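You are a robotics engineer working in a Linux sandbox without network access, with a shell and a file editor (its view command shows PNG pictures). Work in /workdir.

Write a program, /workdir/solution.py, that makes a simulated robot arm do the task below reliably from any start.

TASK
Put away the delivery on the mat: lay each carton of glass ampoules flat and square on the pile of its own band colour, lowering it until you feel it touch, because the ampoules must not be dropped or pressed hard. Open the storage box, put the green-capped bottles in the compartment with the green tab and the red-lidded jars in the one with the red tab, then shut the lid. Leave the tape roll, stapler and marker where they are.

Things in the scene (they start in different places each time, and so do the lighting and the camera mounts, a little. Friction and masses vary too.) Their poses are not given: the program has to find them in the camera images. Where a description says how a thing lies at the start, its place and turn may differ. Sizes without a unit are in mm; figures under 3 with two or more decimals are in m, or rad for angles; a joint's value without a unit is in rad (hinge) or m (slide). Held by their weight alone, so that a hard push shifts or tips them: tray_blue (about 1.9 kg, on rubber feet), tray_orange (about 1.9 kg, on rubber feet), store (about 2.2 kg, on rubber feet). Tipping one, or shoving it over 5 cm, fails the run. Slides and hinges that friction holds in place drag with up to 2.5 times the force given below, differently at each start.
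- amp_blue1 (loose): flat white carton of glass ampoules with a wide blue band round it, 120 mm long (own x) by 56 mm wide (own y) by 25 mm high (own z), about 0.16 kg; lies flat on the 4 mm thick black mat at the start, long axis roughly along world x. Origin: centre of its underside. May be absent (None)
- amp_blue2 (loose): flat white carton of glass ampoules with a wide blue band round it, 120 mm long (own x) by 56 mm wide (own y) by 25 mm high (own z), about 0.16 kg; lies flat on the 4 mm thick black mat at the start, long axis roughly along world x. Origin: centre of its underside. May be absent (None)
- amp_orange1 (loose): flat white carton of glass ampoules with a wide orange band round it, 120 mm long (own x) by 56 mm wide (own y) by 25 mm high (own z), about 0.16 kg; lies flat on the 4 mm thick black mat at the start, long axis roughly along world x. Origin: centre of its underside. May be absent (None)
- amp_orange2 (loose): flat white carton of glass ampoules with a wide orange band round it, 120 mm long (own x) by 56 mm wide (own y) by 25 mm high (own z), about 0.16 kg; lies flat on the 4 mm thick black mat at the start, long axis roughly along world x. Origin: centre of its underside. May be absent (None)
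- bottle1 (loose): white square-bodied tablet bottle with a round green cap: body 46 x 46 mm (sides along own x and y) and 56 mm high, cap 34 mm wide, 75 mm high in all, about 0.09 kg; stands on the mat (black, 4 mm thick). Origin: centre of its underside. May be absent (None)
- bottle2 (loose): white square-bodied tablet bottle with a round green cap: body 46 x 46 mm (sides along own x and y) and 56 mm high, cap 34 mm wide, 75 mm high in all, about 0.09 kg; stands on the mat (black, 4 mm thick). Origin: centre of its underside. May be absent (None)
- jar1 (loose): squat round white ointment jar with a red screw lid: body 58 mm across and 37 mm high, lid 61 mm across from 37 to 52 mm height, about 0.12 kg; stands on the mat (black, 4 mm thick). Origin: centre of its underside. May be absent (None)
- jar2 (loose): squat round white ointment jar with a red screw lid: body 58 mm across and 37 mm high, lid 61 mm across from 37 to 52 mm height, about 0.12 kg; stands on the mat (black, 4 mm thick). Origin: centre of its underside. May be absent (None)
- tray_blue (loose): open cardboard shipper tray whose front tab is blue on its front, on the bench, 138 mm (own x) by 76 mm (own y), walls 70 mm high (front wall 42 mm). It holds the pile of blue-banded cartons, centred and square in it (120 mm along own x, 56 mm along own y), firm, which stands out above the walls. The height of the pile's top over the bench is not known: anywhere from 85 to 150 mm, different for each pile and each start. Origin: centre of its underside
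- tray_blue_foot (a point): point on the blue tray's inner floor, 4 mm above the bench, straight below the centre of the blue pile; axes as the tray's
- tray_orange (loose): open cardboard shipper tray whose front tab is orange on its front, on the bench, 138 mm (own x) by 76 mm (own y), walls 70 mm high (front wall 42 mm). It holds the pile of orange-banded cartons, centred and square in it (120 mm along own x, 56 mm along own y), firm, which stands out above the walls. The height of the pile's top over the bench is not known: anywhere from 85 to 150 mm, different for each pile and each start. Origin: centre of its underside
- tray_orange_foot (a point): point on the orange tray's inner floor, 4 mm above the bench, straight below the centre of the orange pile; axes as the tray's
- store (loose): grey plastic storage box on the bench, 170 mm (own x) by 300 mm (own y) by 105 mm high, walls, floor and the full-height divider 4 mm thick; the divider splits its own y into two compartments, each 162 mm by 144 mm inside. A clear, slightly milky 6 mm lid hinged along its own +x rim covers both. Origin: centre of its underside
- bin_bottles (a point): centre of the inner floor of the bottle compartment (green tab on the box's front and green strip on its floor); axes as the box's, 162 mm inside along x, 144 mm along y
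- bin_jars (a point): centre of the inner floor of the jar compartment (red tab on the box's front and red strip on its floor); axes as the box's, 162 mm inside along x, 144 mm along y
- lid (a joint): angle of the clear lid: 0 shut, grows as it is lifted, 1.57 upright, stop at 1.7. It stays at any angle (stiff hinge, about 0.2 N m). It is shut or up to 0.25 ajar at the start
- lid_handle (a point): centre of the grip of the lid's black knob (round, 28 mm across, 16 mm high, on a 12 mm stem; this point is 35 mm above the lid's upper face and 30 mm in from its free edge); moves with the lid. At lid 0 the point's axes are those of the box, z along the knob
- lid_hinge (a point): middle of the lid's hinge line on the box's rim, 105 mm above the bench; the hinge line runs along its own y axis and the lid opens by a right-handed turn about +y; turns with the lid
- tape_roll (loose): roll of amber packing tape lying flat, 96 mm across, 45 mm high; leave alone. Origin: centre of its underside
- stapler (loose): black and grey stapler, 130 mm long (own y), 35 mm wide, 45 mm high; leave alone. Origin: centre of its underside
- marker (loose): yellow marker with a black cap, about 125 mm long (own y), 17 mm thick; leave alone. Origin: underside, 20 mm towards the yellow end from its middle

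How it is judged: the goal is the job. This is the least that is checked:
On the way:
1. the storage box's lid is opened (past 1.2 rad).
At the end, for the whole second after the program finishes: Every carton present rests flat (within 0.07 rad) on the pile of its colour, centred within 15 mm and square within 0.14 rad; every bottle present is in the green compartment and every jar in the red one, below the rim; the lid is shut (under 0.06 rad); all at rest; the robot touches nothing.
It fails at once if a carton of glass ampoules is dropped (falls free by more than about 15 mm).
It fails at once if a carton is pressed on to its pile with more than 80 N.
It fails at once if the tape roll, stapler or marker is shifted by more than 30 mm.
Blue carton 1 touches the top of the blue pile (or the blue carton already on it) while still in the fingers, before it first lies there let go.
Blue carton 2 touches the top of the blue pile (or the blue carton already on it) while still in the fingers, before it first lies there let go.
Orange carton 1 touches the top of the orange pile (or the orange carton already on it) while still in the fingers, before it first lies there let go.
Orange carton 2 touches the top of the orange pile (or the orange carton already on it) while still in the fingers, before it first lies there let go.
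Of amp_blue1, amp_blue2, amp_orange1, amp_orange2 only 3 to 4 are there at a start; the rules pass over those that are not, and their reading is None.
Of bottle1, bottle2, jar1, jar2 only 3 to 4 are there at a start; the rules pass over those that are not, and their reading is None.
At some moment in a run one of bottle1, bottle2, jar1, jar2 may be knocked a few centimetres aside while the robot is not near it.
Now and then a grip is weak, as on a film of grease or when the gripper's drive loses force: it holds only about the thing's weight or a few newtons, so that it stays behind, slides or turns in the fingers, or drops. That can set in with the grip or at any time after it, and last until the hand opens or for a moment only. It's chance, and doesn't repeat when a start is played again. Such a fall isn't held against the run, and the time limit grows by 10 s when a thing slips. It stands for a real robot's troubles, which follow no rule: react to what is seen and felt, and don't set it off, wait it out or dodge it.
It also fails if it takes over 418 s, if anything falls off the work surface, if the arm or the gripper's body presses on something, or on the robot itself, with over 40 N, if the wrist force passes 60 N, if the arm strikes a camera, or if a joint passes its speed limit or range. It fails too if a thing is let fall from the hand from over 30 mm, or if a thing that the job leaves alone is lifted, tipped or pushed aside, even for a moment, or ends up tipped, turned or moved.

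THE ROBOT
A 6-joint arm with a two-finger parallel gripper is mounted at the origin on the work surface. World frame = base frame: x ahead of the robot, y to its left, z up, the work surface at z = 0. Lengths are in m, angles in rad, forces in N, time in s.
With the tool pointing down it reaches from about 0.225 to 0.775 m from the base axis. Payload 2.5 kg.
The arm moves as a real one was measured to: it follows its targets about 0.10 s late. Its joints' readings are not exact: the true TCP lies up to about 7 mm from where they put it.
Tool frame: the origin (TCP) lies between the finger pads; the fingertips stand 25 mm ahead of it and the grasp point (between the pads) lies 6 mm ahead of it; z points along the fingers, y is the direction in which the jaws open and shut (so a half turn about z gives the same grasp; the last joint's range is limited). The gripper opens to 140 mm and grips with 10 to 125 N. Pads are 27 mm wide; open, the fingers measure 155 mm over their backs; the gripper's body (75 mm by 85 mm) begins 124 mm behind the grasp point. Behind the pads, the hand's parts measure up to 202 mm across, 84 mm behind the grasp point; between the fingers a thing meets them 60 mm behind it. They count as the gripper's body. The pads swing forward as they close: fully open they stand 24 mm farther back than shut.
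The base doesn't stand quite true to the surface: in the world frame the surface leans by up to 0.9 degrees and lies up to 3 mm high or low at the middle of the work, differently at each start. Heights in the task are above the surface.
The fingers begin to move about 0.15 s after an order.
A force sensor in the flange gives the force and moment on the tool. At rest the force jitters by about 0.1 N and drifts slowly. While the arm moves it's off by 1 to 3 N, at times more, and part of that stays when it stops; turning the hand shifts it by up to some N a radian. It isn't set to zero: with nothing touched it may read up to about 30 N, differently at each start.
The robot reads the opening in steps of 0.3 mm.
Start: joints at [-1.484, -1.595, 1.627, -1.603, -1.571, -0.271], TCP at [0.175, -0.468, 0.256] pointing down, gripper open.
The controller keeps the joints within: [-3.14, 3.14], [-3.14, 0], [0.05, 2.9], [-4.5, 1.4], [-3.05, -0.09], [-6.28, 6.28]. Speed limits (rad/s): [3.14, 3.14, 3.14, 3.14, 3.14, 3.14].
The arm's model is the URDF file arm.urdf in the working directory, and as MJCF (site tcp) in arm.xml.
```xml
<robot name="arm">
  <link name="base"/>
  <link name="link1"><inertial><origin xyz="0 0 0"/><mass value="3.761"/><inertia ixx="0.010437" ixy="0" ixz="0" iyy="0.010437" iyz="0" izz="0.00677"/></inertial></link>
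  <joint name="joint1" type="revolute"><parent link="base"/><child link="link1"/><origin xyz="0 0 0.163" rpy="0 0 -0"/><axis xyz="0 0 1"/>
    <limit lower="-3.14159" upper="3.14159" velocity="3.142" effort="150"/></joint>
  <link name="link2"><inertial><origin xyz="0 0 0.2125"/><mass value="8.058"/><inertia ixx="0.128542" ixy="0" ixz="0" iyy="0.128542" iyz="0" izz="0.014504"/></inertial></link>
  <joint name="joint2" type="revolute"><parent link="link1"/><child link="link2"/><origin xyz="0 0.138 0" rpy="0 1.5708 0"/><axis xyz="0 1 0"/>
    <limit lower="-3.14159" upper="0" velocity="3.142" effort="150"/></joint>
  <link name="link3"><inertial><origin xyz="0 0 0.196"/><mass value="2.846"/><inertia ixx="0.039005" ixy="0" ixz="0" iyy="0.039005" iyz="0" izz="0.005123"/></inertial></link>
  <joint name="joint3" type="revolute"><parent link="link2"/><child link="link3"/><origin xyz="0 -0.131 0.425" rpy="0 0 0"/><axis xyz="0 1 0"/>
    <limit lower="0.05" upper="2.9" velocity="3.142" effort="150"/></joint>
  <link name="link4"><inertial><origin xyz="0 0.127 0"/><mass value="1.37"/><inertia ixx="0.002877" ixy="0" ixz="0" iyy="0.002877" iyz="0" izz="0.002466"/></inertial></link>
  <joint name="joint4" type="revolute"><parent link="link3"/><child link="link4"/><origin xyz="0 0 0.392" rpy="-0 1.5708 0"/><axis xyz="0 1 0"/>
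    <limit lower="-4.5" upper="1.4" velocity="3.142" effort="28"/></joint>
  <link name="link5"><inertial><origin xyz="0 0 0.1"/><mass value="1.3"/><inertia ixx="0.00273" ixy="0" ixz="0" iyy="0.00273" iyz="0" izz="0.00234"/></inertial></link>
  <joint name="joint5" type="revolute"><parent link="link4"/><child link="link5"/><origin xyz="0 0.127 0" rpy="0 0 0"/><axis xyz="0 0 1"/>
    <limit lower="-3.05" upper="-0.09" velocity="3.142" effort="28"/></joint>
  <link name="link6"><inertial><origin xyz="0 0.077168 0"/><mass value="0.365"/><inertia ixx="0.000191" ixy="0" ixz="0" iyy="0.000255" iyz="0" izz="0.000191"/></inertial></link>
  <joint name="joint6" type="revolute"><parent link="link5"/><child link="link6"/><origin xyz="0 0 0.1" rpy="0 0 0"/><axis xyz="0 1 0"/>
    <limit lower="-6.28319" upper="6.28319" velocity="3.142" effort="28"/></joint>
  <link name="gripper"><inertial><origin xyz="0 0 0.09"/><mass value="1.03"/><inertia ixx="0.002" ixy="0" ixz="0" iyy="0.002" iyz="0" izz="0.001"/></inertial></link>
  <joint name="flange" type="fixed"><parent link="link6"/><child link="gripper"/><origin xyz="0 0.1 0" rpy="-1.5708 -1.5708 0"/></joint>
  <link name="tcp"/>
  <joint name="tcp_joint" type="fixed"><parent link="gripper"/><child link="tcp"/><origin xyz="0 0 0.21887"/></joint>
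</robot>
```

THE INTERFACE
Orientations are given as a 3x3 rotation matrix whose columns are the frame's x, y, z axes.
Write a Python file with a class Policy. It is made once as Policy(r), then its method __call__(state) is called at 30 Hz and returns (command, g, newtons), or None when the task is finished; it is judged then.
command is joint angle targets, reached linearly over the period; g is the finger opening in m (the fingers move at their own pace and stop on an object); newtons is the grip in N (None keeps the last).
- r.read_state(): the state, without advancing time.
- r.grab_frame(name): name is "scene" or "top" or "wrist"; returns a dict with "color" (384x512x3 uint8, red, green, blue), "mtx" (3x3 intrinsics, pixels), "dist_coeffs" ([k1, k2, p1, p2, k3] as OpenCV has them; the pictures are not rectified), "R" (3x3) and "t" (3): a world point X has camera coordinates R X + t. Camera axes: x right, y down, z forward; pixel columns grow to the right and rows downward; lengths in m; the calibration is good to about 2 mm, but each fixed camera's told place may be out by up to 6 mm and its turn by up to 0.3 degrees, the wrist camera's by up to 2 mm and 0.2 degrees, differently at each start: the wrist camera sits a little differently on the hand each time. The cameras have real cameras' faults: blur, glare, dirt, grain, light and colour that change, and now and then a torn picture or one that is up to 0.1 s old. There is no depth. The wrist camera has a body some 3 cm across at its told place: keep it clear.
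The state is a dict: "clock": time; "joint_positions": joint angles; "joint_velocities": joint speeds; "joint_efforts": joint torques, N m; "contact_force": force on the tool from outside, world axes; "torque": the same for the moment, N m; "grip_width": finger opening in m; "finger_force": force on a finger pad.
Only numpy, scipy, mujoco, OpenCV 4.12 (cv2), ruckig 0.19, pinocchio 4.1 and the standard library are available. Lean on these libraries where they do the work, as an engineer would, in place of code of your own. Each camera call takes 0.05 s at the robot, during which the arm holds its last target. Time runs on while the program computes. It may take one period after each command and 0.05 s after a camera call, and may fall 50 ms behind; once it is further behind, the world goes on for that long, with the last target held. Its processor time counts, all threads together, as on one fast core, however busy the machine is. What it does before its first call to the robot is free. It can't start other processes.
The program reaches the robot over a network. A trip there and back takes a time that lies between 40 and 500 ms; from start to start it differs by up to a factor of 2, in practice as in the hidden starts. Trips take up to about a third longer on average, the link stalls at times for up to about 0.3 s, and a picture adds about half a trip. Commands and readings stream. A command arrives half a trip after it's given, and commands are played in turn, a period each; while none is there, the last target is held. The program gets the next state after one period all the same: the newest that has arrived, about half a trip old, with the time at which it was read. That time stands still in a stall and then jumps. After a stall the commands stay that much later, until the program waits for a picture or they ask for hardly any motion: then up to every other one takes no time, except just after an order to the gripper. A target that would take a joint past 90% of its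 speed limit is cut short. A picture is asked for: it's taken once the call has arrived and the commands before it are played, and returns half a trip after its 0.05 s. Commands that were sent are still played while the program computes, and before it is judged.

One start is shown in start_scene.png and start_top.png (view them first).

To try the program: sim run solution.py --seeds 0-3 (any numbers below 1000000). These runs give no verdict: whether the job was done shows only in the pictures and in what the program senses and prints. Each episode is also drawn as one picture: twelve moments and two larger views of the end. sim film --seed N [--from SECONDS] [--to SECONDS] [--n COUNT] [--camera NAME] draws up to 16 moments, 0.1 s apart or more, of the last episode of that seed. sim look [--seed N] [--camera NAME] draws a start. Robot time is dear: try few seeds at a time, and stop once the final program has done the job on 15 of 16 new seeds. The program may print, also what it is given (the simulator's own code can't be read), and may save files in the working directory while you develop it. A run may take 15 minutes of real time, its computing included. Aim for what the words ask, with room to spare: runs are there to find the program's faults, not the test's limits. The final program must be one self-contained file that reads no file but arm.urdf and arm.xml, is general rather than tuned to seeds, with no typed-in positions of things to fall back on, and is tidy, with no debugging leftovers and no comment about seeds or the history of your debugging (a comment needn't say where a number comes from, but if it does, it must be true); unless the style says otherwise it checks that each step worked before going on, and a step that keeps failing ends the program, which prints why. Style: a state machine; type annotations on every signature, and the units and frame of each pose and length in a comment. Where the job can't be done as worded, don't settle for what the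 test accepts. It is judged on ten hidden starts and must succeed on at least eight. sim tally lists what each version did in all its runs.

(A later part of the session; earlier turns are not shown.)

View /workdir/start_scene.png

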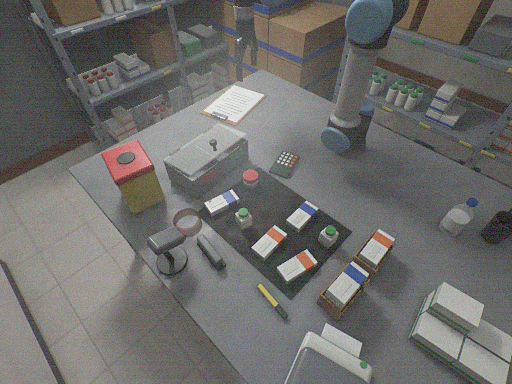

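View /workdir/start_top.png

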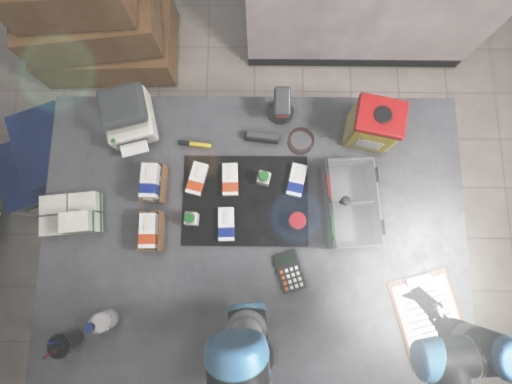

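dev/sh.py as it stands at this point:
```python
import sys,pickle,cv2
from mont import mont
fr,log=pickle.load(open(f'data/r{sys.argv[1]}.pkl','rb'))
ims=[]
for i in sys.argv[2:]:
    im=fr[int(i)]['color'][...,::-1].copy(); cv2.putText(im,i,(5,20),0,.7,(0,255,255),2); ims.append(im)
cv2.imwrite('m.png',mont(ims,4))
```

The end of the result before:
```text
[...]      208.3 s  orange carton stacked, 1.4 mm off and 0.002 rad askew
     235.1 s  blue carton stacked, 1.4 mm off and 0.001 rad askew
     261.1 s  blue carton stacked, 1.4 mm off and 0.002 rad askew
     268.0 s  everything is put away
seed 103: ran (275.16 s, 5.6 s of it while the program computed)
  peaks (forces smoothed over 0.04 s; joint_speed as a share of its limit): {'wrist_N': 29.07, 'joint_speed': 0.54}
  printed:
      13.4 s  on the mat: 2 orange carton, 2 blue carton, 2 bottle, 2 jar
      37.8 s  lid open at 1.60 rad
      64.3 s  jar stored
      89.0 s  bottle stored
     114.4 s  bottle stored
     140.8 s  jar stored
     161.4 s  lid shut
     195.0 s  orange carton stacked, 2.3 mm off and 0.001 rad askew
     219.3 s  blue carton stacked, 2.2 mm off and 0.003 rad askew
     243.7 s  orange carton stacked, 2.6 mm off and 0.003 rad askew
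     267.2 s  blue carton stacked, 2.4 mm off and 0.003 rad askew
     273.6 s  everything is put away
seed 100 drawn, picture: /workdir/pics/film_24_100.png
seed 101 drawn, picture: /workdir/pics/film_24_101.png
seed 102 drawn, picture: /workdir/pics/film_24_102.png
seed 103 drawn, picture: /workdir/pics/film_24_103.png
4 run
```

```bash
cd /workdir; mv data/r* old/; cat solution.py dev/hook.py > dbg.py; cat >> dbg.py <<'E'
_Z=Policy
class Policy(_Z):
    def __call__(s,st):
        if st['clock']>56: s.save(); return None
        return super().__call__(st)
E
sim run dbg.py --seeds 101 >/dev/null; cat data/r*.txt; id=$(basename data/r*.txt .txt); python dev/sh.py ${id#r} 0 4 5 6 15 16 17 18
```

View /workdir/m.png

```text
   0.0      find_mat #2 cpu0.03 [0.55  0.03  0.004]
  13.1      find_things #8 cpu0.64 BLUE[0] [ 0.4741 -0.0167 -0.0011] -0.156 s0.85 | BLUE[0] [ 0.494   0.0804 -0.001 ] -0.157 s0.85 | ORANGE[0] [ 0.4765 -0.133  -0.0009] 0.273 s0.83 | ORANGE[0] [ 0.6341 -0.1532  0.0029] -0.038 s0.82
  13.1      find_things #8 cpu0.32 RED[0] [0.5138 0.1717 0.0013] -0.000 s0.79 | GREEN[0] [ 0.6293 -0.0136  0.0045] 0.186 s0.69 | GREEN[0] [0.6065 0.1964 0.0025] 1.530 s0.68
  13.1      bench [0.5487 0.0284 0.0006] [0.0311 0.0019 0.    ]
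  13.1      find_pile #8 cpu0.27 BLUE[] [0.6196 0.3491 0.1011] 0.111 s0.81
  13.1      find_pile #8 cpu0.78 ORANGE[] [0.398  0.4497 0.1109] -0.083 s0.78
  13.1      find_box #8 cpu0.89 RED[] [ 0.4617 -0.3911  0.0035] -1.645 s0.64
  13.1 == on the mat: 2 blue carton, 2 orange carton, 1 jar, 2 bottle
  20.6      box RED[] [ 0.4658 -0.391  -0.0016] -1.637 s0.49
  23.6      find_knob #12 cpu0.04 (0.23577313189394766, array([ 0.4671, -0.3464,  0.1777]))
  35.4      find_knob #14 cpu0.02 (1.59505905665974, array([ 0.4551, -0.5208,  0.2447]))
  35.4 == lid open at 1.60 rad
  37.7      box RED[] [ 0.4673 -0.391  -0.0016] -1.646 s0.68
  41.7      find_things #17 cpu0.16 BLUE[0] [ 0.4904  0.0843 -0.0027] -0.151 s0.80 | ORANGE[0] [ 0.6312 -0.15    0.0037] -0.174 s0.42
  45.6      find_things #19 cpu0.14 GREEN[1] [ 0.5551 -0.0266  0.0111] 3.123 s0.53
  45.6      find_things #19 cpu0.19 GREEN[1] [ 0.5579 -0.026   0.0211] 3.091 s0.62 | GREEN[0] [0.6087 0.1872 0.0177] 0.007 s0.56
  45.6 == PICK failed: the bottle has moved
  49.3      find_things #21 cpu0.22 ORANGE[0] [ 0.6327 -0.1519  0.0078] -0.031 s0.83 | BLUE[0] [ 0.472  -0.0143 -0.0011] -0.149 s0.82 | BLUE[0] [0.4929 0.0825 0.0006] -0.152 s0.81
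  53.3      find_things #23 cpu0.13 GREEN[1] [ 0.558  -0.0266  0.0117] 3.078 s0.54
  53.3      find_things #23 cpu0.17 GREEN[1] [ 0.559  -0.027   0.0221] 3.092 s0.60
```

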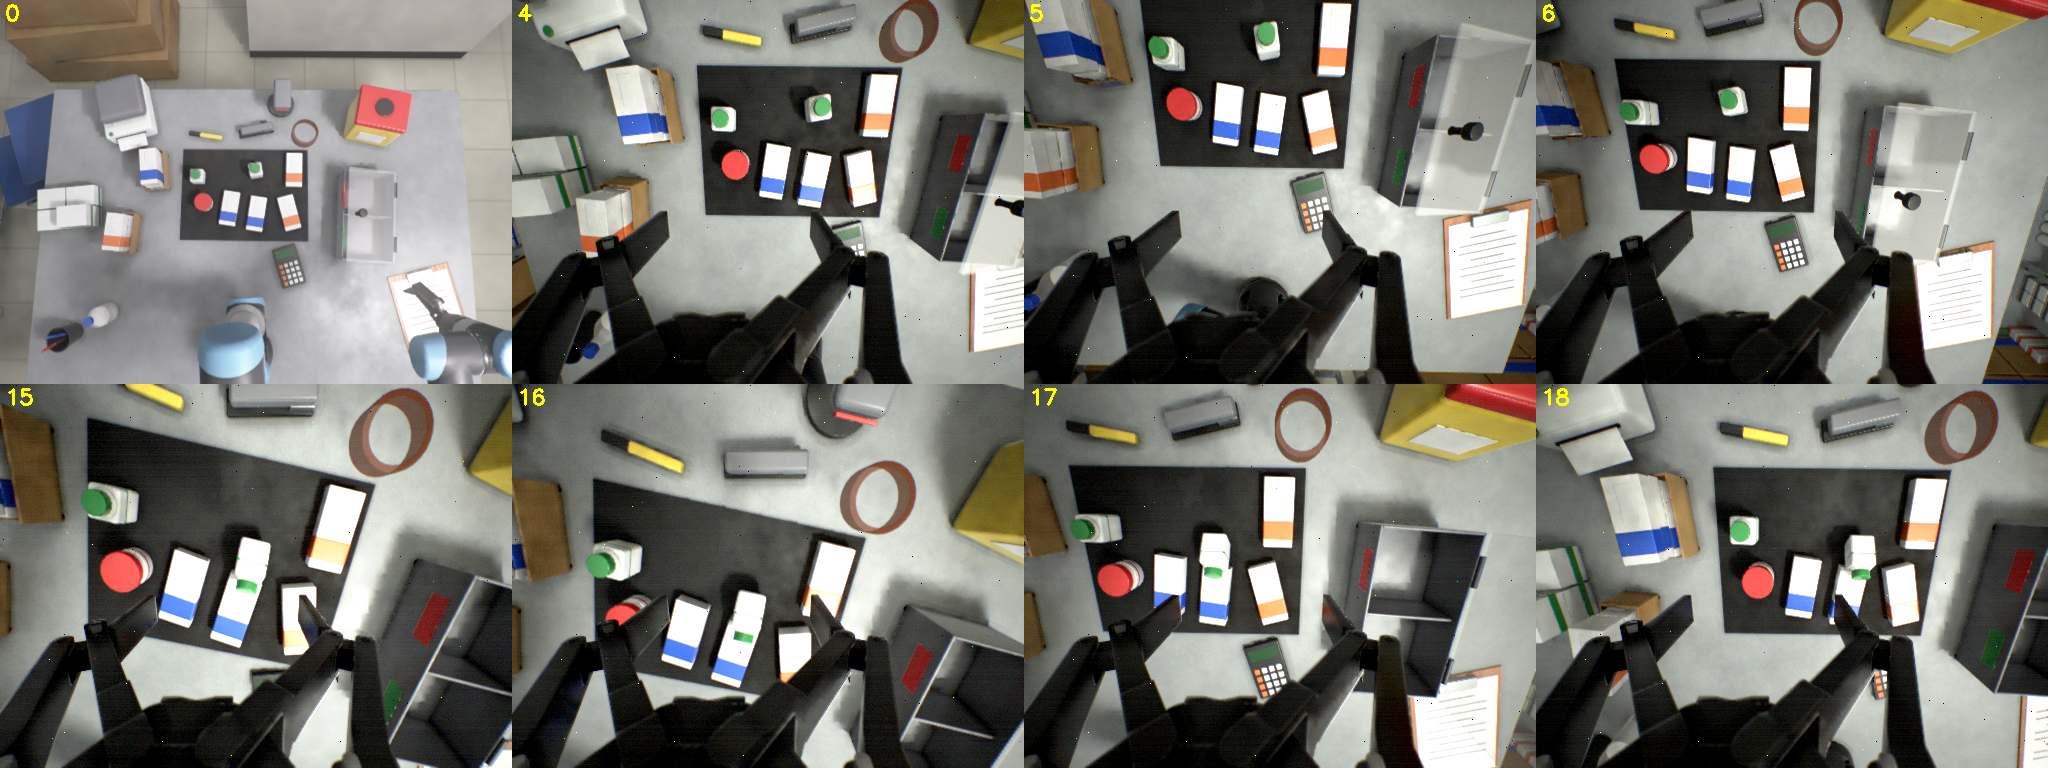

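```bash
cd /workdir; sed -i "s/st\['clock'\]>56/st['clock']>130/" dbg.py; sim run dbg.py --seeds 101 >/dev/null; tail -n 24 data/r*.txt; id=$(basename data/r*.txt .txt); python dev/sh.py ${id#r} 23 24 25 26 27 28 -2 -1
```

View /workdir/m.png

```text
  45.2      find_things #19 cpu0.14 GREEN[1] [ 0.5552 -0.0266  0.0111] 3.123 s0.53
  45.2      find_things #19 cpu0.17 GREEN[1] [ 0.5579 -0.026   0.0211] 3.090 s0.62 | GREEN[0] [0.6086 0.1877 0.0173] 0.012 s0.56
  45.2 == PICK failed: the bottle has moved
  48.9      find_things #21 cpu0.22 ORANGE[0] [ 0.6326 -0.1522  0.0074] -0.032 s0.84 | BLUE[0] [ 0.4719 -0.0143 -0.0011] -0.149 s0.82 | BLUE[0] [0.493  0.0825 0.0006] -0.152 s0.81
  52.8      find_things #23 cpu0.13 GREEN[1] [ 0.5581 -0.0266  0.0113] 3.074 s0.55
  52.8      find_things #23 cpu0.17 GREEN[1] [ 0.5589 -0.0271  0.0221] 3.092 s0.61
  58.6      picked Grasp(pos=array([ 0.5661, -0.0271,  0.0487]), yaw=-0.0672217176961416, opening=0.07, width=0.046, room=0.012) w 0.045563
  58.6      slot [-0.023  -0.074   0.0018] 0.0122 cpu0.07
  75.7      feel True above expected -12.1 peak 14.5 end [-3.6867  2.877  14.221 ]
  78.4      find_things #24 cpu0.07 GREEN[1] [ 0.3945 -0.3878 -0.0003] -1.634 s0.58
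  78.4 == bottle stored
  82.8      find_things #26 cpu0.13 GREEN[0] [0.6059 0.1958 0.0036] -0.061 s0.78 | BLUE[0] [0.4914 0.0789 0.0009] -0.165 s0.73 | RED[0] [0.5117 0.1719 0.0027] 0.000 s0.72
  87.6      picked Grasp(pos=array([0.5117, 0.1719, 0.0584]), yaw=0.7853981721425973, opening=0.08499999999999999, width=0.061, room=0.012) w 0.060279
  87.6      slot [-0.038   0.074   0.0064] 0.0096 cpu0.08
 100.8      feel True above expected -0.0 peak 12.9 end [-1.2294 -0.2629  5.4099]
 103.4      find_things #27 cpu0.00 RED[0] [ 0.5455 -0.359   0.0047] -0.000 s0.65
 103.4 == jar stored
 103.8      slot [-0.053  -0.074   0.0019] -0.0052 cpu0.09
 107.4      find_things #29 cpu0.09 RED[0] [ 0.5474 -0.3626  0.0051] 0.000 s0.69
 112.2      find_things #31 cpu0.25 GREEN[1] [ 0.3939 -0.387   0.0032] -1.618 s0.67
 112.2      find_things #31 cpu0.24 GREEN[1] [ 0.3939 -0.3886  0.0209] -1.644 s0.63
 118.8      picked Grasp(pos=array([ 0.3943, -0.379 ,  0.0406]), yaw=1.5234630697042713, opening=0.064, width=0.046, room=0.008107937279336922) w 0.046128999999999996
 118.8      slot [-0.023  -0.074   0.0018] 0.0119 cpu0.08
 129.2      feel True above expected -0.0 peak 16.0 end [-3.3174  4.1237 16.0043]
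```

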